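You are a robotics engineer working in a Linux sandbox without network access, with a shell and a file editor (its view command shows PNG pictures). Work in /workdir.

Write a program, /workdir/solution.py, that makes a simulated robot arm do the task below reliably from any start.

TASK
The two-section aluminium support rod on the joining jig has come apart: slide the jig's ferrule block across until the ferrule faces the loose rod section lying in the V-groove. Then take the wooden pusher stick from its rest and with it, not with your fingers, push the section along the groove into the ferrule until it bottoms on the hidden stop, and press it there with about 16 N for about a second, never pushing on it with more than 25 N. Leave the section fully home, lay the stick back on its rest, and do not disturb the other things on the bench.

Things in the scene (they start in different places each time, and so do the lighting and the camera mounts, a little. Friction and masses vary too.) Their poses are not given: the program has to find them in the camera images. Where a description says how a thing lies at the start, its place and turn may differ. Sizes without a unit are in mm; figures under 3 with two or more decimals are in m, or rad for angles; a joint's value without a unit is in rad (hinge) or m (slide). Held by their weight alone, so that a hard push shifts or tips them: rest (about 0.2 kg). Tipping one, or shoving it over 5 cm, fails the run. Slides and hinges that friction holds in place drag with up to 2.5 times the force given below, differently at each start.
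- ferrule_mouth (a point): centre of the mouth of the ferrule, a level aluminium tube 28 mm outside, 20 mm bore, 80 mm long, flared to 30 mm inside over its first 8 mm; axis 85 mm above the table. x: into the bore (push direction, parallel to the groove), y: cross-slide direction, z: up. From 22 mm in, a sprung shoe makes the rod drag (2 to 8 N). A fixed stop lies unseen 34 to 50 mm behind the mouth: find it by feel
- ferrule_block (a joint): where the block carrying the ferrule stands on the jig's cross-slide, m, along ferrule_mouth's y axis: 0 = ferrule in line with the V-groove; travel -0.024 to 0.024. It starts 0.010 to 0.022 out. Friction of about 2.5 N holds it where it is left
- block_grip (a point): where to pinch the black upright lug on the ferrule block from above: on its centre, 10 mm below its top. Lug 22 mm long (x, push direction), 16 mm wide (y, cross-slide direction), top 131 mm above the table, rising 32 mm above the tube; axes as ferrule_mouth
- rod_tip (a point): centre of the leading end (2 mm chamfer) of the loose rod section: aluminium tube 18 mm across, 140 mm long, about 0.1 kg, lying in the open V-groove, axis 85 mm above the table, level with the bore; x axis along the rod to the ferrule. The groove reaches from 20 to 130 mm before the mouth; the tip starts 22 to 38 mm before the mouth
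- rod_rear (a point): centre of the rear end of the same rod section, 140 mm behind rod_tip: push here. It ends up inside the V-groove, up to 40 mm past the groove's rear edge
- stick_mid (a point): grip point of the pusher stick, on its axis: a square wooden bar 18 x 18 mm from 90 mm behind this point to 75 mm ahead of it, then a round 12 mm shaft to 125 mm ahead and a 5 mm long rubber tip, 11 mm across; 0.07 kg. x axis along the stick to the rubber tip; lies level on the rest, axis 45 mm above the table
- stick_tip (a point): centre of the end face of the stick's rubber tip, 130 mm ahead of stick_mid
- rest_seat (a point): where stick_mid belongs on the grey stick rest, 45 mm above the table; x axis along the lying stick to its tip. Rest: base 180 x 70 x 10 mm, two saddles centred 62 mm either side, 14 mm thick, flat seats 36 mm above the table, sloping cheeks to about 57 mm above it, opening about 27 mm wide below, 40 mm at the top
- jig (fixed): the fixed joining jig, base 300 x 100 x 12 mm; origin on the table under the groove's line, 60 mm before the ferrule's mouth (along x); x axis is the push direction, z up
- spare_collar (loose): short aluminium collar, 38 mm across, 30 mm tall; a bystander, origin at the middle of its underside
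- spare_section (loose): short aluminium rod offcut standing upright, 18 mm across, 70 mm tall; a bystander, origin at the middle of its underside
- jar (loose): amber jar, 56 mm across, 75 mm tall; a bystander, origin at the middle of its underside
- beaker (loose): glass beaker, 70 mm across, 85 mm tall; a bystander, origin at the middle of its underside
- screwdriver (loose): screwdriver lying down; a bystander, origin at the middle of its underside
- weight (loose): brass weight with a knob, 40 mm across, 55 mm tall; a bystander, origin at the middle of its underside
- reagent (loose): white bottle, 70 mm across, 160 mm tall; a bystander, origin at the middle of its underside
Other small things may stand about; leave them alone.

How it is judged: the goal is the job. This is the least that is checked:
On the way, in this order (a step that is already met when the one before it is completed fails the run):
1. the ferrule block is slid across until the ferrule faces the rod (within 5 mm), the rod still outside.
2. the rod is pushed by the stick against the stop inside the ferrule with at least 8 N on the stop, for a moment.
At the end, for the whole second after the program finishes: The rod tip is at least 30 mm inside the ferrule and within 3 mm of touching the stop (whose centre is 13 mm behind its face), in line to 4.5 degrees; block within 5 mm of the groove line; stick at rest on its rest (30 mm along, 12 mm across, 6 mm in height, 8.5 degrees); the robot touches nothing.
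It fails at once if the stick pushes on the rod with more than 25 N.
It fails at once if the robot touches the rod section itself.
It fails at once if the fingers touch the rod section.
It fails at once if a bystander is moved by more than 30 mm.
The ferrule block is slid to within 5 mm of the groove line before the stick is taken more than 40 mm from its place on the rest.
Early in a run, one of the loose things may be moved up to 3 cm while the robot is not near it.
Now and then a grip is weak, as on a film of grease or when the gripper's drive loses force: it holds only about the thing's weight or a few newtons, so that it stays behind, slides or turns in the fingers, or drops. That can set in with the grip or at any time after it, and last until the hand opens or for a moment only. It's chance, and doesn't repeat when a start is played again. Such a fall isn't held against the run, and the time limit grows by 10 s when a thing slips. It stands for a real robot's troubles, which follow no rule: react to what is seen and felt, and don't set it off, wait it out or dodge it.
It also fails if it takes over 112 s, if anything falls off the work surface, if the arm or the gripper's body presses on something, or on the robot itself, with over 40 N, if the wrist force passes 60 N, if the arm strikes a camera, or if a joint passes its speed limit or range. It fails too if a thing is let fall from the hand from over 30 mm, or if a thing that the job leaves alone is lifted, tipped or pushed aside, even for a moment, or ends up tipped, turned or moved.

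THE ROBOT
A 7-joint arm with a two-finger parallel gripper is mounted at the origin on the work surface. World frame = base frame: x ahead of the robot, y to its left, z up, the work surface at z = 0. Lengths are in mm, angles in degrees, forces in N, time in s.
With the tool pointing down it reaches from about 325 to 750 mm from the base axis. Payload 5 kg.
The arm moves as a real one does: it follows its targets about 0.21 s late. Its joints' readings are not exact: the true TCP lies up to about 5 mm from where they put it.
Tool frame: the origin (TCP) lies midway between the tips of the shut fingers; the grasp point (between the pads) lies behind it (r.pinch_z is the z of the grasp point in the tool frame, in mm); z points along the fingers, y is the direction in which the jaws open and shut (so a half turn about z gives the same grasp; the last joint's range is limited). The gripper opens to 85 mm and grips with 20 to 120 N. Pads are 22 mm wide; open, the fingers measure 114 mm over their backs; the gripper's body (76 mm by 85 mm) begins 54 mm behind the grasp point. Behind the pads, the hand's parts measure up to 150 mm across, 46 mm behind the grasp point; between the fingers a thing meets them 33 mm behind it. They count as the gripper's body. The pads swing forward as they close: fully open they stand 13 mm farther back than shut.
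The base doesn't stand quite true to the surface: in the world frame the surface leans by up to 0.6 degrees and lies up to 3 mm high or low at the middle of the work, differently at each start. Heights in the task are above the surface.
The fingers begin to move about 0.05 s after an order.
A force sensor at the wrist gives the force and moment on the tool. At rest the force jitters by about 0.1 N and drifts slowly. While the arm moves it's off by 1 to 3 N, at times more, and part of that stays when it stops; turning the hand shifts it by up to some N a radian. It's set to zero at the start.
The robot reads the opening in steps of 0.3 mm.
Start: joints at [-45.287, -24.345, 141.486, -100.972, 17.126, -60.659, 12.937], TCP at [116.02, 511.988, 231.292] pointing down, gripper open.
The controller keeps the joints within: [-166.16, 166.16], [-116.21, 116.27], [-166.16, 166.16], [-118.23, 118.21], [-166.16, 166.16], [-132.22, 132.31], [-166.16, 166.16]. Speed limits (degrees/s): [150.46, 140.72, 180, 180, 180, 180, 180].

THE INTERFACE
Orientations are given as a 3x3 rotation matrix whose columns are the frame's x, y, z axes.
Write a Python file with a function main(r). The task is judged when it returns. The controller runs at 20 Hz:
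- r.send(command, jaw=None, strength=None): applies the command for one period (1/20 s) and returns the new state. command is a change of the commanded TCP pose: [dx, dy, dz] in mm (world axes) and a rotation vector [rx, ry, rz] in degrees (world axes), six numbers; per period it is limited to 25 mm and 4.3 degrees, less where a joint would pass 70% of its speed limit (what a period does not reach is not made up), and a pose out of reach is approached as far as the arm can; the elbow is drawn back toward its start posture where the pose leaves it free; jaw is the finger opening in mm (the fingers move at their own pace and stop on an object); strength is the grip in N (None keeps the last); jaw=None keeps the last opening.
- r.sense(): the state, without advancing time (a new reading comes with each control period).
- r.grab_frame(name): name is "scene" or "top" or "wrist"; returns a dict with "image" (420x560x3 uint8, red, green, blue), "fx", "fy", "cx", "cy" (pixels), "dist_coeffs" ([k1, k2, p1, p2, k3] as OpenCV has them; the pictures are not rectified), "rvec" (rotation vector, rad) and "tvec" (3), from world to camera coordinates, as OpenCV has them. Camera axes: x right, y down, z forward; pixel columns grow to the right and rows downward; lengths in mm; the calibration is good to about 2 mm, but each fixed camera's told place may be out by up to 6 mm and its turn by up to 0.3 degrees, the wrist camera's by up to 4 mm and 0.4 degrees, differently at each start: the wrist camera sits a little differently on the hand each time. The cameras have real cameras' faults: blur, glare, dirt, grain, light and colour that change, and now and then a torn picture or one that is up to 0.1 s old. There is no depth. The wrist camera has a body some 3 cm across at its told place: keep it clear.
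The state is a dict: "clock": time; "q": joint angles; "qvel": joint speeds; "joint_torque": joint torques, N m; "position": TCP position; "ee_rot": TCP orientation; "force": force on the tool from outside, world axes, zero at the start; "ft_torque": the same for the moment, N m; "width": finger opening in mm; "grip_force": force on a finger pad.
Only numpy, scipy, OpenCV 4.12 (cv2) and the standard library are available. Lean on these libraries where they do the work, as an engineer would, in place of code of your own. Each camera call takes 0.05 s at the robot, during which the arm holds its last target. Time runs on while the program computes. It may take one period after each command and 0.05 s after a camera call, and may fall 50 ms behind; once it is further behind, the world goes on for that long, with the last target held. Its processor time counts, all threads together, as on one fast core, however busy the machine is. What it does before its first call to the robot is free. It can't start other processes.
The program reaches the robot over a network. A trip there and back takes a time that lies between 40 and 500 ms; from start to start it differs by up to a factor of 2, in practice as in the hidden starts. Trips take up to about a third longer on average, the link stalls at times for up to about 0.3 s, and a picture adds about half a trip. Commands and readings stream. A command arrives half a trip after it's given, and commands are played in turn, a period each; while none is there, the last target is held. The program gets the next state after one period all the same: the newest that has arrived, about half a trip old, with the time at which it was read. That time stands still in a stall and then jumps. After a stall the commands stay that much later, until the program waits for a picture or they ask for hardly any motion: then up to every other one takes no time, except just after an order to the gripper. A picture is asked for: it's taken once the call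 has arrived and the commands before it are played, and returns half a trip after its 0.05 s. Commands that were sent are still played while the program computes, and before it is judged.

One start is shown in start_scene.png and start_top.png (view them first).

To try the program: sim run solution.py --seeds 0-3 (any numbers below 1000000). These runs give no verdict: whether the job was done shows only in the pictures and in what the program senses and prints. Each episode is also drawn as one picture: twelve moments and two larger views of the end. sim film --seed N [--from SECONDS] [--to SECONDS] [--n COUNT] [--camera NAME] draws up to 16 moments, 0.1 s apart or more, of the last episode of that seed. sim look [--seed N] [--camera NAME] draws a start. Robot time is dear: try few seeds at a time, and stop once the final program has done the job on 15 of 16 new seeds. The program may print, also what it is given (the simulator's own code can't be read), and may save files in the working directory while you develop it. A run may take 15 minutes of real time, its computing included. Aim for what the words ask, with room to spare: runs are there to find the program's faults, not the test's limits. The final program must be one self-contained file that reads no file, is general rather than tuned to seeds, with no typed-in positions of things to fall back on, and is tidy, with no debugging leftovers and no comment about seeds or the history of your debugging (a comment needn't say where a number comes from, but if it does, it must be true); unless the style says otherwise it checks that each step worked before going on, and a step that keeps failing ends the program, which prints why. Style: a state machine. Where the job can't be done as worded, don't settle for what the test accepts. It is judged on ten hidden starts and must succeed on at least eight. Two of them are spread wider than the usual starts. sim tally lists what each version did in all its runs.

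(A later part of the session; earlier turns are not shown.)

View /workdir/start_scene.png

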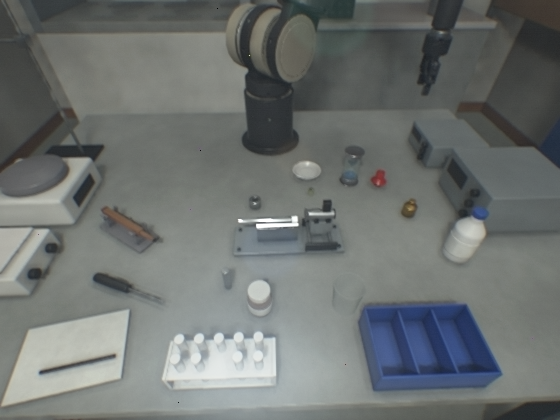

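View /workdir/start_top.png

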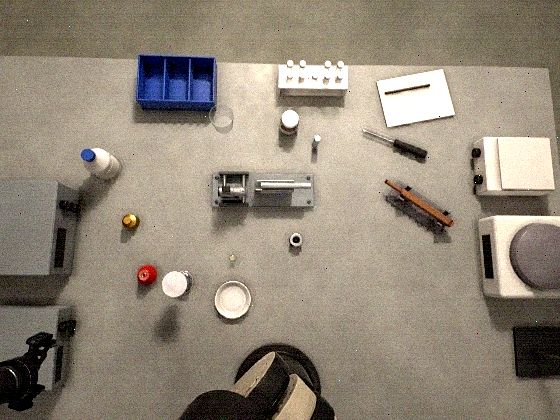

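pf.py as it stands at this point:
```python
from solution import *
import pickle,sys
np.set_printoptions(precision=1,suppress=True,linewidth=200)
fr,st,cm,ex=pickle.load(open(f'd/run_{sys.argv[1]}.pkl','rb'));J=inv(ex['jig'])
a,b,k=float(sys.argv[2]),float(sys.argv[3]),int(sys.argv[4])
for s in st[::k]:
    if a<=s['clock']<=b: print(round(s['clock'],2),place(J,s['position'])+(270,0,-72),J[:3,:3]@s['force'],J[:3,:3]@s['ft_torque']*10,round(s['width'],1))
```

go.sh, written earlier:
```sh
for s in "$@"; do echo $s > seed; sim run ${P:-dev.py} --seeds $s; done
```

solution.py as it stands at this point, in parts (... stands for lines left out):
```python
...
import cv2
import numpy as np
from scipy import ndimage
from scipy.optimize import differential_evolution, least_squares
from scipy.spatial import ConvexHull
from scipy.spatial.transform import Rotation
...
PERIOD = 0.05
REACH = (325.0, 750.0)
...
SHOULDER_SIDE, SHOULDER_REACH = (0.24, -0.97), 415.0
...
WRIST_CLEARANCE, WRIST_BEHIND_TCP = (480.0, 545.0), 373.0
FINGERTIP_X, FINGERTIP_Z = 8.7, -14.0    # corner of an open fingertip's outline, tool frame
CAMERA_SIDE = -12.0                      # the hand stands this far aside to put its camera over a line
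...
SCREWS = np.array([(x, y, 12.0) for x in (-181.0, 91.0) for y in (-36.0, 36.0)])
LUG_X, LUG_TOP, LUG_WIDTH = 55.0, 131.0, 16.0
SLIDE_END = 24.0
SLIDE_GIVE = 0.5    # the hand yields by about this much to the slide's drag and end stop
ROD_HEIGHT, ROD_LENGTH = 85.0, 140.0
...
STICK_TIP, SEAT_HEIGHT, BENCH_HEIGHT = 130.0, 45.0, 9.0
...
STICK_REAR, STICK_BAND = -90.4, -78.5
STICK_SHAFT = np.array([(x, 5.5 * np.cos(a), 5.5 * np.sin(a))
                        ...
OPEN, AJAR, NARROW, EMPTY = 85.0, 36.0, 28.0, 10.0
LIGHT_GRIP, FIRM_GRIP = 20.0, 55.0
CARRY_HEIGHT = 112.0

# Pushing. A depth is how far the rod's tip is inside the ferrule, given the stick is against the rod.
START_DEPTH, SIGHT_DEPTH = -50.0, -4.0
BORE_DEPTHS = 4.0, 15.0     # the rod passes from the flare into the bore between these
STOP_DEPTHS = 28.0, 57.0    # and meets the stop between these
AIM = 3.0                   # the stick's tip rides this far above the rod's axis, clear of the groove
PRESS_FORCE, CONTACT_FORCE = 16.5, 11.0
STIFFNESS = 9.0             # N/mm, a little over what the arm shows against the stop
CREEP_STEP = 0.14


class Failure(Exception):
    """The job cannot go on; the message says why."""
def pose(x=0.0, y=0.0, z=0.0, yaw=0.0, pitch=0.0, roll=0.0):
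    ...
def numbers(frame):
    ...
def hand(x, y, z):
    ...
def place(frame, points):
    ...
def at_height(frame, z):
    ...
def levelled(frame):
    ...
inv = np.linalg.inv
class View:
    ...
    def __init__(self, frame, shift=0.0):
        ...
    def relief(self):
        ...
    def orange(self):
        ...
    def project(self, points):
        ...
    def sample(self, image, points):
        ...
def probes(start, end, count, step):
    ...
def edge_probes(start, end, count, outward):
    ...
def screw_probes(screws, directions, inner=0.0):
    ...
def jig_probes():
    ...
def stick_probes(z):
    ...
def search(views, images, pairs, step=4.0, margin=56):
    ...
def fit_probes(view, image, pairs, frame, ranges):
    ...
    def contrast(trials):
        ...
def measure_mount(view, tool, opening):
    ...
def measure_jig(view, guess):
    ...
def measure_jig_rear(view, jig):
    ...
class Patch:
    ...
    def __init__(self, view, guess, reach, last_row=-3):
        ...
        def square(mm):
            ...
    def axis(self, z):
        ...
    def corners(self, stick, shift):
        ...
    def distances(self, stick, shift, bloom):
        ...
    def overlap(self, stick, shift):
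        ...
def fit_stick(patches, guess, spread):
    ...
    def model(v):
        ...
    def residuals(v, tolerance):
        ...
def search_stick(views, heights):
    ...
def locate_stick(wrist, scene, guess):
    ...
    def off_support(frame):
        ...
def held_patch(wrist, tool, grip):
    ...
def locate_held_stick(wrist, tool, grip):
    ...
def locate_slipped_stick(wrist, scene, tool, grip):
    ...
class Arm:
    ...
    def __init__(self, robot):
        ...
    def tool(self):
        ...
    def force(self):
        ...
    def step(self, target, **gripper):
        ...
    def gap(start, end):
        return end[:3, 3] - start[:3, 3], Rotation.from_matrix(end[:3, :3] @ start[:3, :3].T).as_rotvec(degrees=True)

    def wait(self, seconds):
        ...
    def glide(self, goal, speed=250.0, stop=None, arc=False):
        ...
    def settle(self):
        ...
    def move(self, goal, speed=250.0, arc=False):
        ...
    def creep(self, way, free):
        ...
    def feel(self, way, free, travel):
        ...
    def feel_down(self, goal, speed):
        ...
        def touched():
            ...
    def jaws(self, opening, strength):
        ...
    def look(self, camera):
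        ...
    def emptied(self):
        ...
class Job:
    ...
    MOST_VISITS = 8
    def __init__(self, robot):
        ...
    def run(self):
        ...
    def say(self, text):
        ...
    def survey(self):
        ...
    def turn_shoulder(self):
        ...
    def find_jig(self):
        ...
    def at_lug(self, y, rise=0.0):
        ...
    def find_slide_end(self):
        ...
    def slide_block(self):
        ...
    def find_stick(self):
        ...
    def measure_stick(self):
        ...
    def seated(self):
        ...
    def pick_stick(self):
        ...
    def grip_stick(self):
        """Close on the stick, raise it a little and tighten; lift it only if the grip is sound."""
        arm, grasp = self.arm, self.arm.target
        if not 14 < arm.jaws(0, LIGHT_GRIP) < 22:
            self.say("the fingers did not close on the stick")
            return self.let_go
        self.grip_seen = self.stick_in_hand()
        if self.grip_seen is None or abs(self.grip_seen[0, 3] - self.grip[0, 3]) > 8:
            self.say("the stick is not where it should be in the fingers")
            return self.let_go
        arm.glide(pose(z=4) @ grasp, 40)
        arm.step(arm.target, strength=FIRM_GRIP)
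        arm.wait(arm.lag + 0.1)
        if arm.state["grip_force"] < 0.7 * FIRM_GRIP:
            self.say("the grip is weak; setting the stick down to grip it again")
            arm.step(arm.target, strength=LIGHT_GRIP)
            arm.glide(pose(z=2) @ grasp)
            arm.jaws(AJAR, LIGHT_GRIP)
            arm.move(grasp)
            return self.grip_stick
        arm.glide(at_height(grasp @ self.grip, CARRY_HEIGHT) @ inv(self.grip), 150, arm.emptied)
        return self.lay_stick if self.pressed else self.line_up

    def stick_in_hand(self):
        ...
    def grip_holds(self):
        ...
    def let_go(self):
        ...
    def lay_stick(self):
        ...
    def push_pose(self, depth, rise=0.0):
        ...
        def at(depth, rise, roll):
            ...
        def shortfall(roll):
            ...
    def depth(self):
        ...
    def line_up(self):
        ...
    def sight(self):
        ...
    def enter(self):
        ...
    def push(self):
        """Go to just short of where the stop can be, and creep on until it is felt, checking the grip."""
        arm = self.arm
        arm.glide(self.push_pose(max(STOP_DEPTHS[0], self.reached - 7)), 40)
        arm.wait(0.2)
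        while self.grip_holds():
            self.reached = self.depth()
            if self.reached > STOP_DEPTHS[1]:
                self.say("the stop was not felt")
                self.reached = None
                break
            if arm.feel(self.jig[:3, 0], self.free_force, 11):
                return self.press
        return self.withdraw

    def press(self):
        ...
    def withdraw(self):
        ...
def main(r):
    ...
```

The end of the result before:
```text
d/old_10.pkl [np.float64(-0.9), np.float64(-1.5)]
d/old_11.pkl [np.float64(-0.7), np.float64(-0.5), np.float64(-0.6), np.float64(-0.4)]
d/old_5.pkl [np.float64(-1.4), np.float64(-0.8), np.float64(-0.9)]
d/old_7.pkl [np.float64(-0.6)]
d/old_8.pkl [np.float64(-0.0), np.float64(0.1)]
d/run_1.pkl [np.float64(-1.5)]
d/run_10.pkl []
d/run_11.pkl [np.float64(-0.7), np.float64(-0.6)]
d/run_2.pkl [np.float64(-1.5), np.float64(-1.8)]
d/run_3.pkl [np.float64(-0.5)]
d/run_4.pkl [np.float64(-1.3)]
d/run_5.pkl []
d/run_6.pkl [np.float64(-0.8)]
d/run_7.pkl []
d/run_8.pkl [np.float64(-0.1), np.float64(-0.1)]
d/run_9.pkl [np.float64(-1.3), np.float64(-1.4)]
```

```bash
cd /workdir && sed -i 's/self.grip\[0, 3\]) > 8/self.grip[0, 3]) > 4.5/; s/PRESS_FORCE, CONTACT_FORCE = 16.5, 11.0/PRESS_FORCE, CONTACT_FORCE = 17.0, 12.0/; s/max(STOP_DEPTHS\[0\], self.reached - 7)), 40/max(STOP_DEPTHS[0], self.reached - 7, self.depth())), 40/' solution.py && bash go.sh 5 12 && python3 pf.py 5 40 70 3 | awk '{print}' | head -120
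```

```text
seed 5: ran (65.36 s, 1.66 s of it while the program computed)
  peaks (forces smoothed over 0.04 s; joint_speed as a share of its limit): {'wrist_N': 19.96, 'joint_speed': 0.23}
  printed:
       0.0 s  survey
       1.4 s  find_jig
       7.4 s  find_slide_end
      16.4 s  slide_block
    line 2.33 jig [571.34 293.1    1.47  83.61] w 28.028000000000002
      20.2 s  measure_stick
      25.1 s  pick_stick
      28.9 s  grip_stick
      31.7 s  line_up
       slip [0.29 0.62] -2.2
      35.6 s  sight
      38.5 s  enter
      43.4 s  push
       slip [-0.11 -0.85] -1.6
       slip [-0.48  0.3 ] -1.9
      50.7 s  press
      52.6 s  pressed with 17.1 N, 41 mm in
      52.6 s  withdraw
      53.8 s  lay_stick
       slip [ 0.08 -0.31] -1.8
      60.0 s  let_go
      61.0 s  measure_stick
      63.7 s  done: the rod is home and the stick is on its rest
    mount [-3.47 -1.02 -2.12] lag 0.52915 q4 -106.71411657549723
seed 5 drawn, picture: /workdir/pics/film_44_5.png
1 run
seed 12: ran (65.96 s, 1.95 s of it while the program computed)
  peaks (forces smoothed over 0.04 s; joint_speed as a share of its limit): {'wrist_N': 16.98, 'joint_speed': 0.39}
  printed:
       0.0 s  survey
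       1.4 s  turn_shoulder
       6.0 s  find_jig
       9.4 s  find_slide_end
      17.8 s  slide_block
    line 0.7 jig [610.   306.89  -0.2   80.48] w 28.028000000000002
      21.5 s  measure_stick
      27.0 s  pick_stick
      30.5 s  grip_stick
      33.2 s  line_up
       slip [-0.17 -1.13] -0.8
      37.8 s  sight
      40.6 s  enter
      45.6 s  push
       slip [-0.11 -3.78] -0.1
      51.3 s  press
      53.3 s  pressed with 16.5 N, 37 mm in
      53.3 s  withdraw
      54.4 s  lay_stick
       slip [-0.07  0.19] 0.3
      60.4 s  let_go
      61.3 s  measure_stick
      64.1 s  done: the rod is home and the stick is on its rest
    mount [-1.95  0.15  1.76] lag 0.54165 q4 -113.66756802081962
seed 12 drawn, picture: /workdir/pics/film_45_12.png
1 run
40.09 [4.7 0.2 3.1] [-0.6  0.1 -0.7] [0.3 0.7 0.1] 16.9
40.25 [5.  0.  3.2] [-0.6  0.1 -0.7] [0.  0.7 0.4] 16.9
40.4 [ 5.3 -0.   3.3] [-0.8  0.2 -0.4] [0.  0.9 0.2] 16.9
40.54 [ 6.  -0.   3.3] [-0.6 -0.2 -0.4] [-0.2  0.8  0.1] 16.9
40.68 [6.5 0.  3.2] [-0.4 -0.4 -0.4] [-0.2  0.6  0.2] 16.9
40.84 [6.9 0.  3.2] [-0.7 -0.2 -0.3] [-0.2  0.7  0.1] 16.9
41.0 [7.4 0.  3.3] [-0.7 -0.  -0.4] [-0.   1.   0.1] 16.9
41.14 [7.8 0.  3.3] [-0.6 -0.1 -0.1] [-0.1  0.9  0.1] 16.9
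41.28 [8.2 0.  3.3] [-0.4 -0.3 -0.3] [-0.1  0.7  0.1] 16.9
41.43 [8.6 0.  3.3] [-0.4 -0.1 -0.1] [0.  0.6 0.1] 16.9
41.59 [9.  0.  3.3] [-0.6 -0.3 -0.4] [-0.2  0.7  0.2] 16.9
41.74 [9.4 0.  3.3] [-0.5 -0.2 -0.4] [-0.   0.7  0.1] 16.9
41.89 [9.8 0.  3.3] [-0.5 -0.1 -0.3] [-0.   0.7  0.2] 16.9
42.04 [10.3  0.   3.3] [-0.5 -0.1 -0.4] [-0.1  0.5  0.2] 16.9
42.19 [10.7  0.   3.3] [-0.6  0.1 -0.3] [0.2 0.6 0.2] 16.9
42.34 [11.1  0.   3.3] [-0.5  0.1 -0.5] [0.1 0.7 0.3] 16.9
42.49 [11.5  0.   3.3] [-0.7  0.2 -0.7] [0.  0.7 0.3] 16.9
42.63 [11.9  0.   3.3] [-0.7  0.2 -0.5] [0.3 0.8 0.2] 16.9
42.79 [12.4  0.   3.3] [-0.6  0.3 -0.4] [0.2 0.6 0.1] 16.9
42.95 [12.8  0.   3.3] [-0.6  0.1 -0.7] [0.  0.6 0.3] 16.9
43.08 [13.2  0.   3.3] [-0.5  0.1 -0.8] [-0.   0.7  0.1] 16.9
43.24 [13.7  0.   3.3] [-0.6  0.2 -0.8] [0.  0.7 0.3] 16.9
43.39 [14.1  0.   3.3] [-0.6  0.1 -0.9] [-0.1  0.6  0.3] 16.9
43.54 [14.5  0.   3.4] [-0.5  0.1 -0.7] [0.  0.7 0.1] 16.9
43.7 [15.  -0.   3.4] [-0.6  0.2 -0.8] [-0.   0.6  0.2] 16.9
43.83 [15.6 -0.   3.4] [-0.6  0.1 -0.8] [0.1 0.8 0.2] 16.9
44.0 [18.9  0.   3.3] [-0.9 -0.2 -0.7] [-0.2  0.7  0.1] 16.9
44.13 [23.6  0.2  3.1] [-1.7 -0.5 -0.1] [-0.6  1.5  0.1] 16.9
44.67 [28.1  0.1  3.1] [-1.4  0.1 -0.4] [0.3 2.1 0.6] 16.9
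44.83 [28.1  0.1  3.1] [-1.4  0.1 -0.5] [0.5 2.1 0.5] 16.9
44.97 [28.1  0.1  3.2] [-1.3  0.2 -0.7] [0.4 2.3 0.6] 16.9
45.12 [28.2  0.   3.3] [-1.2  0.2 -0.7] [0.5 2.2 0.6] 16.9
45.27 [28.4 -0.1  3.4] [-1.2  0.3 -0.8] [0.5 2.2 0.5] 16.9
45.42 [28.7 -0.1  3.3] [-1.3  0.2 -0.6] [0.5 2.2 0.6] 16.9
45.57 [29.2 -0.   3.3] [-1.3  0.2 -0.8] [0.3 2.2 0.6] 16.9
45.72 [29.8 -0.   3.3] [-1.2 -0.  -0.7] [0.1 2.2 0.4] 16.9
45.87 [30.3  0.   3.4] [-1.2 -0.2 -0.8] [0.  2.2 0.4] 16.9
46.0 [30.7 -0.   3.4] [-1.2  0.1 -1. ] [0.2 2.2 0.3] 16.9
46.17 [31.2 -0.   3.4] [-1.1  0.1 -0.9] [0.2 2.3 0.4] 16.9
46.32 [31.6 -0.   3.4] [-1.3  0.1 -0.7] [0.2 2.3 0.4] 16.9
46.47 [32.   0.   3.3] [-1.3 -0.1 -0.9] [0.1 2.3 0.5] 16.9
46.62 [32.3  0.1  3.3] [-1.3  0.1 -0.9] [0.1 2.3 0.4] 16.9
46.77 [32.8  0.1  3.3] [-1.3  0.  -0.9] [0.3 2.4 0.4] 16.9
46.92 [33.2  0.   3.3] [-1.2 -0.  -1.1] [0.1 2.2 0.6] 16.9
47.05 [33.5  0.1  3.3] [-1.4  0.2 -1.1] [0.2 2.3 0.4] 16.9
47.22 [34.   0.   3.3] [-1.2  0.1 -1.2] [0.2 2.2 0.4] 16.9
47.37 [34.4  0.   3.3] [-1.   0.1 -1.1] [0.2 2.2 0.5] 16.9
47.51 [34.8  0.   3.3] [-0.8  0.1 -0.9] [0.2 2.2 0.2] 16.9
47.67 [35.3  0.   3.3] [-1.   0.1 -0.9] [0.2 2.1 0.3] 16.9
47.82 [35.7  0.   3.3] [-0.9 -0.  -0.9] [0.2 2.1 0.3] 16.9
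47.97 [36.1  0.1  3.3] [-0.8  0.1 -0.9] [0.2 2.1 0.3] 16.9
48.11 [36.5  0.   3.3] [-0.8 -0.  -0.9] [0.2 2.2 0.3] 16.9
48.27 [36.9  0.   3.3] [-1.   0.1 -1. ] [0.2 2.2 0.2] 16.9
48.42 [37.3  0.1  3.3] [-1.1  0.2 -1. ] [0.1 2.4 0.4] 16.9
48.55 [37.7  0.   3.3] [-1.2  0.3 -0.9] [0.3 2.5 0.4] 16.9
48.73 [38.2  0.   3.3] [-1.2  0.3 -0.8] [0.4 2.3 0.3] 16.9
49.21 [39.3  0.1  3.3] [-1.3  0.3 -1. ] [0.4 2.3 0.3] 16.9
49.37 [39.3  0.1  3.3] [-1.4  0.5 -1. ] [0.5 2.3 0.3] 16.9
49.52 [39.4 -0.   3.3] [-1.5  0.4 -1.1] [0.4 2.4 0.4] 16.9
49.64 [39.8  0.   3.3] [-1.2  0.6 -1.1] [0.5 2.1 0.3] 16.9
49.83 [40.3  0.1  3.2] [-2.9  0.4 -0.6] [0.4 4.9 0.4] 16.9
49.97 [40.3  0.1  3.2] [-5.3  0.4 -0.4] [0.3 9.6 0.4] 16.9
50.12 [40.4  0.2  3.2] [-8.3  0.4 -0.4] [ 0.2 14.7  0.5] 16.9
50.26 [40.5  0.2  3.2] [-9.5  0.4 -0.3] [ 0.2 17.   0.2] 16.9
50.42 [40.4  0.2  3.2] [-9.8  0.5 -0.4] [ 0.6 17.1  0.6] 16.9
50.57 [40.5  0.2  3.2] [-10.9   0.3  -0.4] [ 0.2 19.3  0.4] 16.9
50.7 [40.5  0.2  3.2] [-12.3   0.4  -0.4] [ 0.3 21.8  0.4] 16.9
50.87 [40.5  0.3  3.2] [-13.3   0.3  -0.4] [ 0.2 23.4  0.6] 16.9
51.02 [40.5  0.3  3.2] [-14.    0.1  -0.4] [-0.1 24.8  0.4] 16.9
51.17 [40.6  0.3  3.2] [-14.3   0.1  -0.3] [-0.2 25.2  0.3] 16.9
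51.32 [40.6  0.3  3.2] [-14.5   0.2  -0.3] [-0.1 25.6  0.4] 16.9
51.47 [40.6  0.3  3.1] [-15.1   0.4  -0.2] [ 0.  26.8  0.4] 16.9
51.62 [40.6  0.4  3.1] [-15.3   0.1  -0.2] [-0.1 27.   0.4] 16.9
51.77 [40.6  0.4  3.1] [-15.6   0.   -0.2] [-0.3 27.7  0.2] 16.9
51.92 [40.6  0.4  3.1] [-15.9   0.    0. ] [-0.4 28.   0.2] 16.9
52.07 [40.6  0.4  3.1] [-16.3   0.1  -0. ] [-0.3 28.6  0.2] 16.9
52.2 [40.6  0.4  3.1] [-16.5  -0.   -0. ] [-0.5 28.9  0.2] 16.9
52.36 [40.6  0.4  3.1] [-16.8  -0.1   0. ] [-0.5 29.4  0.1] 16.9
52.52 [40.7  0.4  3.1] [-17.2  -0.2   0.1] [-0.8 29.9 -0.1] 16.9
52.65 [40.7  0.4  3. ] [-17.4  -0.2  -0. ] [-0.7 30.2 -0.1] 16.9
52.83 [40.7  0.4  3. ] [-17.7  -0.1   0.1] [-0.8 30.7 -0.1] 16.9
52.96 [40.6  0.5  3. ] [-16.2  -0.4   0.1] [-1.2 28.1 -0.4] 16.9
53.12 [38.5  0.2  2.8] [ 0.1  0.  -0.3] [-0.1 -0.3  0.2] 16.9
53.27 [26.   0.3  3. ] [-0.4 -0.3 -0.4] [-0.1  0.1  0. ] 16.9
53.4 [13.9 -0.2  3.6] [-0.4 -0.5 -0.2] [-0.2  0.1  0.1] 16.9
53.54 [ 2.6 -0.3  3.7] [-0.7  0.5 -0.2] [0.  0.4 0.1] 16.9
53.72 [-3.4 -0.1  4. ] [-0.4 -0.2 -0.8] [-0.2  0.4 -0. ] 16.9
53.87 [-5.6  1.1 10.3] [-0.2  0.2 -1.1] [ 0.2  0.4 -0.1] 16.9
54.0 [-4.8  0.1 21.4] [-0.5 -0.3 -0.5] [-0.1  0.4  0.2] 16.9
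54.0 [-4.8  0.1 21.4] [-0.5 -0.3 -0.5] [-0.1  0.4  0.2] 16.9
54.32 [-5.9 -0.1 30. ] [-0.2  0.  -0.3] [ 0.2  0.2 -0. ] 16.9
54.46 [-8.1  0.2 29.3] [-0.2  0.1 -0.3] [0.2 0.3 0.1] 16.9
54.62 [-12.3  -0.6  29.5] [ 0.1 -0.1 -0.9] [ 0.  -0.2  0. ] 16.9
54.77 [-23.9  -1.2  29.9] [-0.1  0.4 -0.5] [-0.  -0.2 -0.1] 16.9
54.84 [-32.1  -1.6  29.9] [ 0.5  0.2 -0.3] [-0.1 -0.1 -0.1] 16.9
55.08 [-64.1  -2.   29.4] [ 0.8 -0.6  0.1] [-0.3  0.   0.2] 16.9
55.22 [-87.8  -1.   29. ] [ 0.9 -0.3 -1.2] [-0.1  0.1  0.1] 16.9
55.37 [-115.6    1.4   28.6] [ 0.1 -0.4 -0.8] [-0.3  0.   0.2] 16.9
55.52 [-145.1    5.5   28.2] [-0.3 -0.8  0. ] [-0.1  0.3  0.2] 16.9
55.67 [-174.9   11.5   27.8] [-0.6 -0.  -0.2] [-0.1  0.3  0.2] 16.9
55.82 [-204.    18.9   27.4] [-0.6 -0.8 -0.5] [-0.2  0.2  0.2] 16.9
55.97 [-230.9   27.5   27. ] [-0.3 -0.1  0.4] [-0.2  0.3  0.2] 16.9
56.11 [-253.5   35.9   26.7] [-1.1 -0.5 -0.9] [0.1 0.4 0.2] 16.9
56.26 [-273.2   44.3   26.4] [-0.  -0.3 -1. ] [-0.4  0.4  0. ] 16.9
56.39 [-286.8   50.6   26.2] [ 0.   0.2 -0.7] [-0.2  0.1  0. ] 16.9
56.57 [-299.1   56.6   26.2] [-0.6 -0.3 -0.3] [-0.3  0.5  0.2] 16.9
56.72 [-303.9   59.2   26.1] [-0.3 -0.7 -0.6] [-0.3  0.4  0.1] 16.9
56.87 [-304.8   59.8   25.8] [-0.3 -0.5 -0.7] [-0.4  0.2 -0. ] 16.9
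57.02 [-305.1   60.    25.7] [ 0.  -0.6 -0.9] [-0.4  0.   0. ] 16.9
57.17 [-305.6   60.3   25.7] [-0.1 -0.3 -0.7] [-0.3  0.2  0.1] 16.9
57.65 [-305.9   60.4   25.7] [-0.1 -0.5 -0.6] [-0.3  0.   0. ] 16.9
57.81 [-305.9   60.4   25.8] [-0.  -0.3 -0.5] [-0.4  0.2  0.1] 16.9
57.96 [-305.9   60.4   25.8] [-0.  -0.3 -0.6] [-0.2  0.1 -0. ] 16.9
58.11 [-306.1   60.1   25.5] [-0.1 -0.5 -0.4] [-0.3 -0.   0.1] 16.9
58.25 [-306.3   60.    23.5] [-0.1 -0.2 -0.3] [-0.1  0.1  0. ] 16.9
58.4 [-305.9   60.2   18.5] [ 0.4 -0.2 -0.7] [-0.5  0.2 -0. ] 16.9
58.57 [-306.    60.5   11. ] [ 0.1 -0.  -0.7] [-0.2 -0.1  0. ] 16.9
58.71 [-306.    60.5    3.7] [-0.2 -0.3 -0.9] [-0.1  0.5  0.3] 16.9
58.86 [-306.    60.4   -4.8] [-0.  -0.  -0.3] [-0.2  0.3  0.2] 16.9
59.01 [-306.    60.5  -13.5] [-0.4 -0.5 -0.5] [-0.4  0.2  0.3] 16.9
```

```bash
cd /workdir && echo "enter 40 400 17.8" > fault && P=devf.py bash go.sh 13; awk 'length>115{print FILENAME": "FNR": "length}' solution.py; python3 -m pyflakes solution.py; sed -n 14,56p solution.py; sed -n '/^class Job/,$p' solution.py
```

```text
seed 13: ran (77.68 s, 1.75 s of it while the program computed)
  peaks (forces smoothed over 0.04 s; joint_speed as a share of its limit): {'wrist_N': 18.09, 'joint_speed': 0.38}
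  printed:
       0.0 s  survey
       1.8 s  turn_shoulder
       6.3 s  find_jig
       9.8 s  find_slide_end
      20.0 s  slide_block
    line 0.76 jig [607.43 228.26  -0.48  82.85] w 28.028000000000002
      24.0 s  measure_stick
      29.6 s  pick_stick
      33.7 s  grip_stick
      36.7 s  line_up
       slip [0.02 0.27] -3.6
      40.6 s  sight
      43.8 s  enter
    FAULT 45.775
      49.2 s  push
       slip [-0.68  1.64] -4.3
       slip [-0.46  1.65] -4.2
       slip [-0.53  1.55] -3.9
      62.2 s  press
      64.2 s  pressed with 16.1 N, 51 mm in
      64.2 s  withdraw
      65.6 s  lay_stick
       slip [-0.33 -2.23] 0.7
      71.8 s  let_go
      72.9 s  measure_stick
      75.9 s  done: the rod is home and the stick is on its rest
    mount [-0.46 -2.18  1.21] lag 0.6375 q4 -109.9825568494288
seed 13 drawn, picture: /workdir/pics/film_46_13.png
1 run
solution.py: 412: 117
cv2.setNumThreads(1)

PERIOD = 0.05
REACH = (325.0, 750.0)
# In the start posture joint 1 runs out when the hand is much farther than this in this direction.
SHOULDER_SIDE, SHOULDER_REACH = (0.24, -0.97), 415.0
# The elbow meets its stop when the wrist is nearer the base axis than this (joint 2 negative, positive).
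WRIST_CLEARANCE, WRIST_BEHIND_TCP = (480.0, 545.0), 373.0
FINGERTIP_X, FINGERTIP_Z = 8.7, -14.0    # corner of an open fingertip's outline, tool frame
CAMERA_SIDE = -12.0                      # the hand stands this far aside to put its camera over a line

# The jig's frame: on the table under the lined-up ferrule's mouth, x the push direction.
SCREWS = np.array([(x, y, 12.0) for x in (-181.0, 91.0) for y in (-36.0, 36.0)])
LUG_X, LUG_TOP, LUG_WIDTH = 55.0, 131.0, 16.0
SLIDE_END = 24.0
SLIDE_GIVE = 0.5    # the hand yields by about this much to the slide's drag and end stop
ROD_HEIGHT, ROD_LENGTH = 85.0, 140.0

# The stick's frame: at its grip point, x toward the rubber tip.
STICK_TIP, SEAT_HEIGHT, BENCH_HEIGHT = 130.0, 45.0, 9.0
# The wood as it looks in the pictures, a little slimmer and longer than it is. In poor light it
# seems to end at the dark band near its rear.
STICK_REAR, STICK_BAND = -90.4, -78.5
STICK_SHAFT = np.array([(x, 5.5 * np.cos(a), 5.5 * np.sin(a))
                        for x in (70.0, 125.4) for a in np.radians(range(0, 360, 30))])

# Gripping. Closing drags the pads downward, so the grip is light until the stick is off its support.
OPEN, AJAR, NARROW, EMPTY = 85.0, 36.0, 28.0, 10.0
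LIGHT_GRIP, FIRM_GRIP = 20.0, 55.0
CARRY_HEIGHT = 112.0

# Pushing. A depth is how far the rod's tip is inside the ferrule, given the stick is against the rod.
START_DEPTH, SIGHT_DEPTH = -50.0, -4.0
BORE_DEPTHS = 4.0, 15.0     # the rod passes from the flare into the bore between these
STOP_DEPTHS = 28.0, 57.0    # and meets the stop between these
AIM = 3.0                   # the stick's tip rides this far above the rod's axis, clear of the groove
PRESS_FORCE, CONTACT_FORCE = 17.0, 12.0
STIFFNESS = 9.0             # N/mm, a little over what the arm shows against the stop
CREEP_STEP = 0.14


class Failure(Exception):
    """The job cannot go on; the message says why."""
class Job:
    """The state machine. Each state does one step, checks it and returns the next state."""

    MOST_VISITS = 8

    def __init__(self, robot):
        self.arm = Arm(robot)
        self.home = self.arm.target
        self.jig_guesses = []
        self.jig = None           # the jig's frame
        self.line = None          # y of the groove line in that frame, as felt at the block
        self.stick = None         # where the stick lies, as last seen
        self.seat = None          # where it belongs on the rest
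        self.grip_places = (0.0, 25.0, -12.0)    # along the stick, in the order they are tried
        self.grip = None          # the stick in the tool frame, as gripped
        self.grip_seen = None     # the same as the wrist camera saw it then
        self.roll = None          # of the hand about the stick while pushing
        self.free_force = None    # the force reading with the stick touching nothing
        self.reached = None       # the depth that the rod is known to have, once it is in the bore
        self.pressed = False

    def run(self):
        state, visits = self.survey, {}
        while state:
            name = state.__name__
            visits[name] = visits.get(name, 0) + 1
            if visits[name] > self.MOST_VISITS:
                raise Failure(f"step '{name}' keeps failing")
            self.say(name)
            state = state()

    def say(self, text):
        print(f"{self.arm.state['clock']:6.1f} s  {text}")

    # ---- the jig

    def survey(self):
        """Calibrate the wrist camera on the fingers, and find jig and stick in the fixed cameras."""
        arm = self.arm
        begun = arm.state["clock"]
        views = [arm.look("top"), arm.look("scene")]
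        # The two pictures took about three trips; the arm itself follows a quarter of a second late.
        arm.lag = np.clip(arm.state["clock"] - begun, 0.5, 1.8) / 2 + 0.25
        arm.mount_error = np.zeros(3)
        fits = [measure_mount(arm.look("wrist"), arm.tool, arm.state["width"]) for _ in range(2)]
        arm.wait(PERIOD)
        if min(contrast for _, contrast in fits) < 0.5 or np.linalg.norm(fits[0][0] - fits[1][0]) > 1.5:
            self.say("the fingertips were not seen clearly")
            return self.survey
        arm.mount_error = (fits[0][0] + fits[1][0]) / 2
        self.jig_guesses = [frame for _, frame in search(views, [v.relief() for v in views], jig_probes())]
        self.stick = search_stick(views, [SEAT_HEIGHT])
        return self.turn_shoulder if self.stick[:2, 3] @ SHOULDER_SIDE > SHOULDER_REACH else self.find_jig

    def turn_shoulder(self):
        """Bring joint 2 to its positive side, since in the start posture the stick is out of reach.

        The controller takes only tool poses, so the hand sweeps up and tilts, which leads the upper
        arm over the vertical, and comes down again farther out.
        """
        arm = self.arm
        arm.glide(self.home)
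        arm.glide(pose(170, 415, 520, 80) @ hand(0, 0, 0) @ pose(pitch=21, roll=43), 300)
        arm.glide(pose(500, 340, 300, 80) @ hand(0, 0, 0), 300)
        return self.find_jig if arm.state["q"][1] > 0 else self.turn_shoulder

    def find_jig(self):
        """Measure the jig from above the likeliest place; two pictures have to agree."""
        guess, fits = self.jig_guesses.pop(0), []
        self.arm.move(guess @ hand(3, CAMERA_SIDE, 215), arc=True)
        for _ in range(4):
            jig, contrast = measure_jig(self.arm.look("wrist"), guess)
            if contrast < 0.3:
                continue
            fit = numbers(inv(guess) @ jig)[:4]
            for other in fits:
                if np.all(np.abs(fit - other) < (1.5, 1.5, 2.5, 0.6)):
                    self.jig = guess @ pose(*(fit + other) / 2)
                    return self.find_slide_end
            fits.append(fit)
        self.say("no jig here")
        if not self.jig_guesses:
            raise Failure("the jig was not found")
        return self.find_jig

    def at_lug(self, y, rise=0.0):
        return self.jig @ hand(LUG_X, y, LUG_TOP - 18 + rise)

    def find_slide_end(self):
        """Sweep the block to the end of its slide with one finger, and take the groove line from there.

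        The camera's line can be 3 mm out, and the rod then catches where the flare meets the bore.
        """
        arm = self.arm
        arm.step(arm.target, jaw=OPEN, strength=LIGHT_GRIP)
        arm.move(self.at_lug(0, rise=23), 150)
        arm.move(self.at_lug(0), 60)
        free, face = arm.wait(0.1), SLIDE_END - LUG_WIDTH / 2
        for y, opening in np.linspace((0, OPEN), (face + NARROW / 2 - 4, NARROW), 30):
            arm.step(self.at_lug(y), jaw=opening)
        if not arm.feel(self.jig[:3, 1], free, 14):
            self.say("the end of the slide was not felt")
            arm.glide(self.at_lug(0, rise=40), 60)
            self.jig_guesses.insert(0, self.jig)
            return self.find_jig
        pad = place(inv(self.jig), arm.state["position"])[1] - arm.state["width"] / 2
        self.line = pad - face - SLIDE_GIVE
        return self.slide_block

    def slide_block(self):
        """Bring the hand to the groove line and close the jaws slowly, which centres the lug between them."""
        arm = self.arm
        arm.glide(self.at_lug(self.line), 40)
        arm.wait(0.2)
        for opening in np.arange(NARROW, LUG_WIDTH, -1.5):
            arm.step(arm.target, jaw=opening)
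        width = arm.jaws(0, LIGHT_GRIP)
        offset = place(inv(self.jig), arm.state["position"])[1] - self.line
        arm.jaws(AJAR, LIGHT_GRIP)
        arm.glide(at_height(arm.target, 190))
        if abs(width - LUG_WIDTH) > 1.5 or abs(offset) > 1:
            self.say(f"the lug is not centred: jaws at {width:.1f} mm, {offset:.1f} mm off the line")
            return self.find_slide_end
        return self.measure_stick

    # ---- the stick

    def find_stick(self):
        """The stick is not where it was thought to be: rise and search the bench for it."""
        arm = self.arm
        arm.step(arm.target, jaw=OPEN, strength=LIGHT_GRIP)
        arm.move(at_height(arm.target, 250))
        self.stick = search_stick([arm.look("top"), arm.look("scene")], [BENCH_HEIGHT, SEAT_HEIGHT])
        return self.measure_stick

    def measure_stick(self):
        """Measure the stick from above, and decide whether it needs picking up."""
        arm = self.arm
        for _ in range(3):
            viewpoint = at_height(levelled(self.stick), 190) @ hand(26, CAMERA_SIDE, 0)
            arm.step(arm.target, jaw=OPEN)
            arm.move(viewpoint, arc=True)
            handled = self.seat is not None
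            overlap, stick = locate_stick(arm.look("wrist"), arm.look("scene") if handled else None, self.stick)
            if overlap < 0.4:
                break
            shift, spin = arm.gap(levelled(self.stick), levelled(stick))
            self.stick = stick
            if overlap < 0.72 or np.linalg.norm(shift[:2]) > 20 or np.linalg.norm(spin) > 15:
                continue
            if not handled:
                self.seat = levelled(stick)
            if self.pressed and self.seated():
                self.say("done: the rod is home and the stick is on its rest")
                return None
            return self.pick_stick
        self.say("the stick was not seen clearly")
        return self.find_stick

    def seated(self):
        return np.all(np.abs(numbers(inv(self.seat) @ self.stick)[:5]) < (20, 9, 5, 6, 6))

    def pick_stick(self):
        """Take the stick near the fingertips, so that they will pass over the things on the bench."""
        arm = self.arm
        stick = pose(*numbers(self.stick)[:5])
        grasp = hand(self.grip_places[0], 0, -13 if stick[2, 3] > 30 else -5)
        arm.step(arm.target, jaw=AJAR, strength=LIGHT_GRIP)
        if self.seated():
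            arm.move(stick @ pose(z=30) @ grasp, 200)
            arm.move(stick @ grasp, 60)
        else:
            arm.move(stick @ pose(z=max(30, 70 - stick[2, 3])) @ grasp, 200)
            if not (arm.feel_down(stick @ pose(z=18) @ grasp, 15) and arm.feel_down(stick @ grasp, 5)):
                self.say("something is in the way of the fingers; trying another place on the stick")
                self.grip_places = np.roll(self.grip_places, -1)
                return self.let_go
        self.grip = inv(grasp)
        return self.grip_stick

    def grip_stick(self):
        """Close on the stick, raise it a little and tighten; lift it only if the grip is sound."""
        arm, grasp = self.arm, self.arm.target
        if not 14 < arm.jaws(0, LIGHT_GRIP) < 22:
            self.say("the fingers did not close on the stick")
            return self.let_go
        self.grip_seen = self.stick_in_hand()
        if self.grip_seen is None or abs(self.grip_seen[0, 3] - self.grip[0, 3]) > 4.5:
            self.say("the stick is not where it should be in the fingers")
            return self.let_go
        arm.glide(pose(z=4) @ grasp, 40)
        arm.step(arm.target, strength=FIRM_GRIP)
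        arm.wait(arm.lag + 0.1)
        if arm.state["grip_force"] < 0.7 * FIRM_GRIP:
            self.say("the grip is weak; setting the stick down to grip it again")
            arm.step(arm.target, strength=LIGHT_GRIP)
            arm.glide(pose(z=2) @ grasp)
            arm.jaws(AJAR, LIGHT_GRIP)
            arm.move(grasp)
            return self.grip_stick
        arm.glide(at_height(grasp @ self.grip, CARRY_HEIGHT) @ inv(self.grip), 150, arm.emptied)
        return self.lay_stick if self.pressed else self.line_up

    def stick_in_hand(self):
        """The stick in the tool frame as the wrist camera sees it, or None."""
        arm, seen = self.arm, None
        for _ in range(2):
            if seen is None and not arm.emptied():
                seen = locate_held_stick(arm.look("wrist"), arm.tool, self.grip)
        return seen

    def grip_holds(self):
        """Whether the stick still sits in the fingers as it did when gripped. A slip has to show twice."""
        for _ in range(2):
            seen = self.stick_in_hand()
            if seen is None:
                break
            change = inv(self.grip_seen) @ seen
            slid, _, sunk = place(change, (75, 0, 0)) - (75, 0, 0)
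            if abs(slid) < 3 and abs(sunk) < 12 and abs(numbers(change)[4]) < 10:
                return True
        self.say("the stick has slipped in the fingers")
        return False

    def let_go(self):
        arm = self.arm
        arm.jaws(AJAR, LIGHT_GRIP)
        arm.glide(arm.target @ pose(z=-45))
        return self.measure_stick

    def lay_stick(self):
        """Carry the stick to its rest and set it down, allowing for any slip in the fingers."""
        arm = self.arm
        arm.glide(at_height(self.seat, CARRY_HEIGHT) @ inv(self.grip), 200, arm.emptied, arc=True)
        arm.settle()
        goal, self.stick = pose(z=2.5) @ self.seat @ inv(self.grip), self.seat
        if not self.grip_holds():
            if arm.emptied():
                return self.find_stick
            held = locate_slipped_stick(arm.look("wrist"), arm.look("scene"), arm.tool, self.grip)
            x, _, z, _, pitch, _ = numbers(inv(self.grip) @ held)
            self.say(f"it has slid {x:.0f} mm, risen {z:.0f} mm and turned {pitch:.0f} degrees")
            tilt = np.clip(pitch, -25, 25)
            clearance = min(5 + 69 * np.sin(np.radians(abs(pitch - tilt))), 22)
            goal = pose(z=clearance) @ self.seat @ inv(self.grip @ pose(x, 0, z, 0, tilt))
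            arm.glide(pose(z=CARRY_HEIGHT - SEAT_HEIGHT) @ goal, 100)
        arm.step(arm.target, strength=LIGHT_GRIP)    # so that it yields if it meets the rest early
        arm.move(goal, 60)
        return self.let_go

    # ---- the push

    def push_pose(self, depth, rise=0.0):
        """The hand's pose for a depth, rolled about the stick as far as keeps the elbow off its stop."""
        def at(depth, rise, roll):
            stick = pose(depth - ROD_LENGTH - STICK_TIP, 0, ROD_HEIGHT + AIM + rise, roll=roll)
            return self.jig @ stick @ inv(self.grip)

        def shortfall(roll):
            ends = START_DEPTH, STOP_DEPTHS[1]
            wrists = [place(at(end, 0, roll), (0, 0, -WRIST_BEHIND_TCP)) for end in ends]
            nearest = min(np.hypot(x, y) for x, y, _ in wrists)
            return max(WRIST_CLEARANCE[int(self.arm.state["q"][1] > 0)] - nearest, 0)

        if self.roll is None:
            self.roll = min(sorted(range(-18, 19), key=abs), key=shortfall)
        return at(depth, rise, self.roll)

    def depth(self):
        return place(inv(self.jig) @ self.arm.target @ self.grip, (STICK_TIP, 0, 0))[0] + ROD_LENGTH

    def line_up(self):
        """Bring the stick in line behind the rod."""
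        arm = self.arm
        if not arm.glide(self.push_pose(START_DEPTH, CARRY_HEIGHT - ROD_HEIGHT), 200, arm.emptied, arc=True):
            self.say("the stick is not in the hand")
            return self.find_stick
        arm.move(self.push_pose(START_DEPTH), 100)
        if not self.grip_holds():
            return self.withdraw
        self.free_force = arm.wait(0.2)
        return self.sight if self.reached is None else self.push

    def sight(self):
        """Start the rod moving, and correct the aim on the jig's rear before the stick enters the groove."""
        arm = self.arm
        arm.move(self.push_pose(SIGHT_DEPTH), 50)
        fits = [measure_jig_rear(arm.look("wrist"), self.jig) for _ in range(2)]
        (first, _), (second, _) = fits
        if min(contrast for _, contrast in fits) > 0.3 and np.linalg.norm(arm.gap(first, second)[0]) < 1.5:
            self.jig = second
            arm.glide(self.push_pose(min(self.depth(), SIGHT_DEPTH) - 2))
        else:
            self.say("the rear screws are not clear; keeping the aim taken from above")
        return self.enter

    def enter(self):
        """Creep through the flare into the bore, slowly enough to stop in time if the rod catches."""
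        arm = self.arm
        arm.glide(self.push_pose(BORE_DEPTHS[0]), 25)
        if arm.feel(self.jig[:3, 0], self.free_force, np.ptp(BORE_DEPTHS)):
            self.say(f"the push is blocked {self.depth():.0f} mm in")
            return self.withdraw
        self.reached = self.depth()
        return self.push

    def push(self):
        """Go to just short of where the stop can be, and creep on until it is felt, checking the grip."""
        arm = self.arm
        arm.glide(self.push_pose(max(STOP_DEPTHS[0], self.reached - 7, self.depth())), 40)
        arm.wait(0.2)
        while self.grip_holds():
            self.reached = self.depth()
            if self.reached > STOP_DEPTHS[1]:
                self.say("the stop was not felt")
                self.reached = None
                break
            if arm.feel(self.jig[:3, 0], self.free_force, 11):
                return self.press
        return self.withdraw

    def press(self):
        """Hold the pressing force for a good second, counting the lag until the arm lets off."""
        arm = self.arm
        begun = held_since = arm.state["clock"]
        contact = self.depth()
        while arm.state["clock"] - begun < 6 and self.depth() < contact + 4:
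            force = arm.creep(self.jig[:3, 0], self.free_force)
            if abs(force - PRESS_FORCE) > 1.5:
                held_since = arm.state["clock"]
            elif arm.state["clock"] - held_since + arm.lag > 1.3:
                self.say(f"pressed with {force:.1f} N, {self.depth() - force / STIFFNESS:.0f} mm in")
                self.pressed = True
                return self.withdraw
        self.say("the force did not hold")
        return self.push if self.grip_holds() else self.withdraw

    def withdraw(self):
        """Draw the stick back out of the groove and lift it."""
        arm = self.arm
        if arm.emptied():
            return self.find_stick
        clear = min(self.depth(), -5.0 if self.pressed else START_DEPTH)
        arm.glide(self.push_pose(clear), 100)
        arm.glide(self.push_pose(clear, CARRY_HEIGHT - ROD_HEIGHT), 100)
        return self.lay_stick


def main(r):
    job = Job(r)
    try:
        job.run()
    except Failure as failure:
        job.say(f"stopped: {failure}")
```

```bash
cd /workdir && python3 - <<'E'
s=open('solution.py').read()
a='''        return end[:3, 3] - start[:3, 3], Rotation.from_matrix(end[:3, :3] @ start[:3, :3].T).as_rotvec(degrees=True)
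'''
b='''        turn = Rotation.from_matrix(end[:3, :3] @ start[:3, :3].T)
        return end[:3, 3] - start[:3, 3], turn.as_rotvec(degrees=True)
'''
assert a in s; s=s.replace(a,b)
s=s.replace('''    def let_go(self):
        arm''','''    def let_go(self):
        """Open the fingers and rise clear of the stick, to look at how it lies."""
        arm''')
open('solution.py','w').write(s)
E
echo "push 40 200 18.05" > fault && P=devf.py bash go.sh 14
```

```text
seed 14: ran (104.89 s, 2.58 s of it while the program computed)
  peaks (forces smoothed over 0.04 s; joint_speed as a share of its limit): {'wrist_N': 33.81, 'joint_speed': 0.37}
  printed:
       0.0 s  survey
       1.4 s  turn_shoulder
       5.9 s  find_jig
       9.2 s  find_slide_end
      17.6 s  slide_block
    line 0.53 jig [514.43  49.82   1.45  99.35] w 28.028000000000002
      21.4 s  measure_stick
      25.2 s  pick_stick
      29.0 s  grip_stick
      31.7 s  line_up
       slip [-0.63 -1.69] -1.7
      34.9 s  sight
      37.8 s  enter
      42.7 s  push
       slip [-1.41  0.08] -1.4
    FAULT 45.0167
       slip [-0.87 -2.08] -0.5
       slip [-7.87 -3.41] -2.3
       slip [-8.23 -3.75] -2.5
      53.0 s  the stick has slipped in the fingers
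      53.0 s  withdraw
      55.0 s  lay_stick
      57.3 s  the stick has slipped in the fingers
      57.3 s  find_stick
      60.1 s  measure_stick
      66.3 s  pick_stick
      77.1 s  grip_stick
       slip [3.33 0.75] 3.2
      79.9 s  line_up
       slip [0.03 1.67] -3.0
      83.3 s  push
       slip [-0.48  1.19] -3.0
      91.1 s  press
      93.5 s  pressed with 16.7 N, 40 mm in
      93.5 s  withdraw
      94.7 s  lay_stick
       slip [0.21 2.14] -2.2
      99.5 s  let_go
     100.5 s  measure_stick
     103.2 s  done: the rod is home and the stick is on its rest
    mount [ 1.2  -1.01  0.1 ] lag 0.54165 q4 -117.92978520556119
seed 14 drawn, picture: /workdir/pics/film_47_14.png
1 run
```

```bash
cd /workdir && sim film --seed 14 --from 52 --to 82 --n 16 --camera top
```

View /workdir/pics/film_47_14.png

```text
picture: /workdir/pics/part_4_14.png
```

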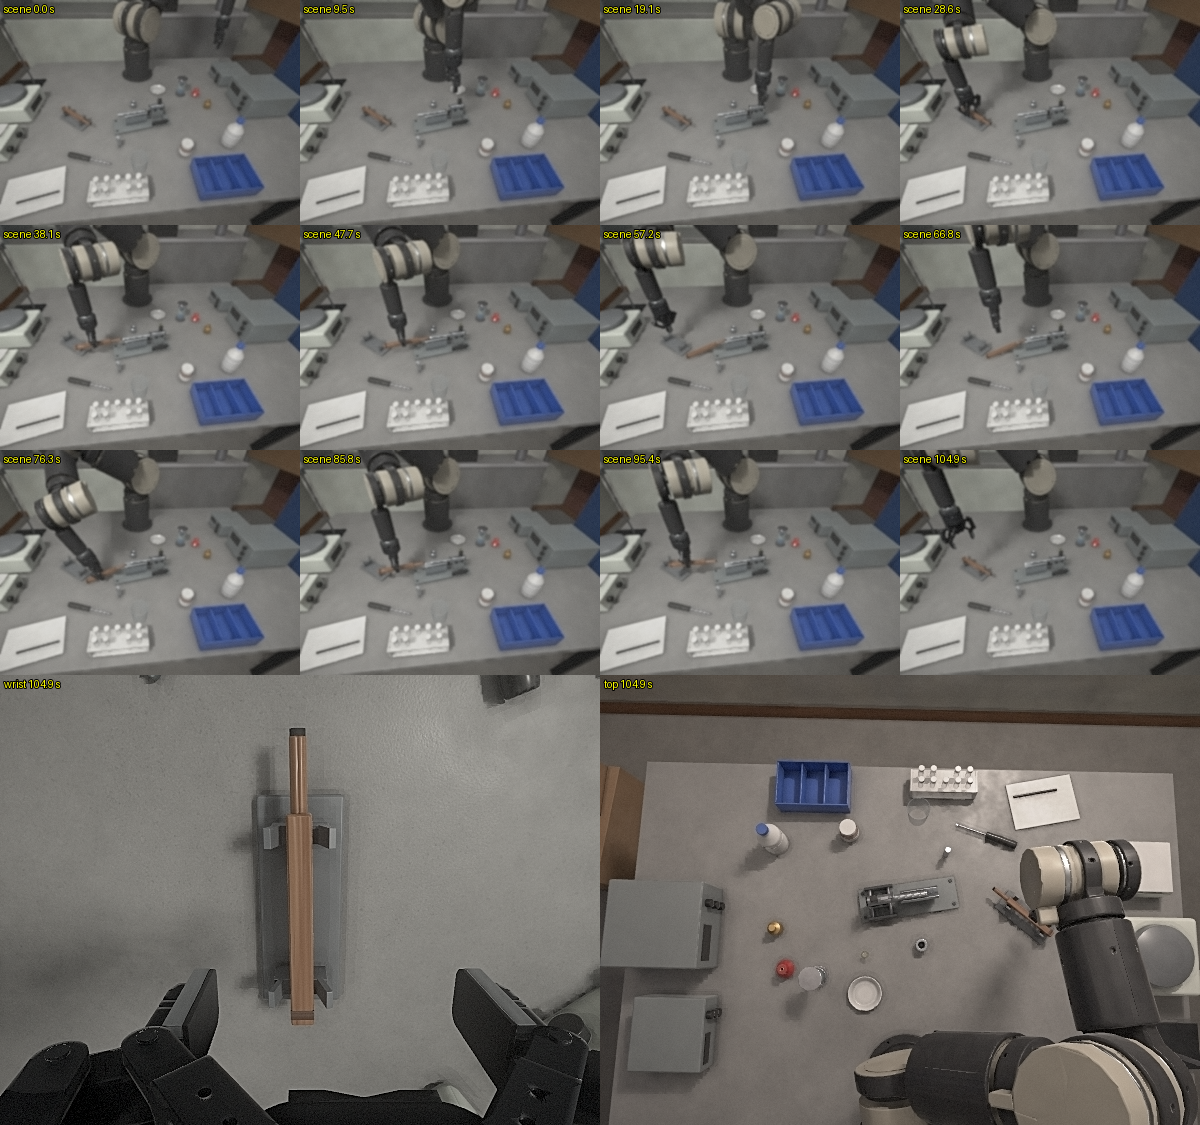

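```bash
cd /workdir && cat > f.sh <<'E'
sim run solution.py --seeds $1 | tee -a final.log | grep -vE ' s  (survey|find_jig|slide_block|measure_stick|pick_stick|grip_stick|line_up|sight|enter|push|press|withdraw|lay_stick|let_go|find_slide_end)$|printed'
E
bash f.sh 100-103
```

```text
seed 100: ran (71.8 s, 1.43 s of it while the program computed)
  peaks (forces smoothed over 0.04 s; joint_speed as a share of its limit): {'wrist_N': 19.71, 'joint_speed': 0.38}
       1.8 s  turn_shoulder
      59.3 s  pressed with 16.0 N, 45 mm in
      70.2 s  done: the rod is home and the stick is on its rest
seed 101: ran (76.03 s, 1.8 s of it while the program computed)
  peaks (forces smoothed over 0.04 s; joint_speed as a share of its limit): {'wrist_N': 21.7, 'joint_speed': 0.22}
      62.8 s  pressed with 16.2 N, 49 mm in
      74.4 s  done: the rod is home and the stick is on its rest
seed 102: ran (62.83 s, 1.54 s of it while the program computed)
  peaks (forces smoothed over 0.04 s; joint_speed as a share of its limit): {'wrist_N': 16.82, 'joint_speed': 0.23}
      51.4 s  pressed with 15.6 N, 41 mm in
      61.2 s  done: the rod is home and the stick is on its rest
seed 103: ran (67.48 s, 1.59 s of it while the program computed)
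  peaks (forces smoothed over 0.04 s; joint_speed as a share of its limit): {'wrist_N': 18.8, 'joint_speed': 0.23}
      54.2 s  pressed with 16.8 N, 36 mm in
      65.7 s  done: the rod is home and the stick is on its rest
seed 100 drawn, picture: /workdir/pics/film_51_100.png
seed 101 drawn, picture: /workdir/pics/film_51_101.png
seed 102 drawn, picture: /workdir/pics/film_51_102.png
seed 103 drawn, picture: /workdir/pics/film_51_103.png
4 run
```

```bash
cd /workdir && bash f.sh 104-107
```

View /workdir/pics/film_51_101.png

```text
seed 104: ran (75.13 s, 1.82 s of it while the program computed)
  peaks (forces smoothed over 0.04 s; joint_speed as a share of its limit): {'wrist_N': 21.27, 'joint_speed': 0.29}
      58.8 s  pressed with 17.3 N, 45 mm in
      73.5 s  done: the rod is home and the stick is on its rest
seed 105: ran (60.56 s, 1.48 s of it while the program computed)
  peaks (forces smoothed over 0.04 s; joint_speed as a share of its limit): {'wrist_N': 17.75, 'joint_speed': 0.22}
      49.0 s  pressed with 16.9 N, 39 mm in
      58.9 s  done: the rod is home and the stick is on its rest
seed 106: ran (64.38 s, 2.01 s of it while the program computed)
  peaks (forces smoothed over 0.04 s; joint_speed as a share of its limit): {'wrist_N': 24.15, 'joint_speed': 0.36}
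       1.6 s  turn_shoulder
      52.7 s  pressed with 16.9 N, 37 mm in
      62.7 s  done: the rod is home and the stick is on its rest
seed 107: ran (62.43 s, 1.46 s of it while the program computed)
  peaks (forces smoothed over 0.04 s; joint_speed as a share of its limit): {'wrist_N': 22.75, 'joint_speed': 0.38}
       1.3 s  turn_shoulder
      49.5 s  pressed with 17.3 N, 34 mm in
      60.9 s  done: the rod is home and the stick is on its rest
seed 104 drawn, picture: /workdir/pics/film_55_104.png
seed 105 drawn, picture: /workdir/pics/film_55_105.png
seed 106 drawn, picture: /workdir/pics/film_55_106.png
seed 107 drawn, picture: /workdir/pics/film_55_107.png
4 run
```

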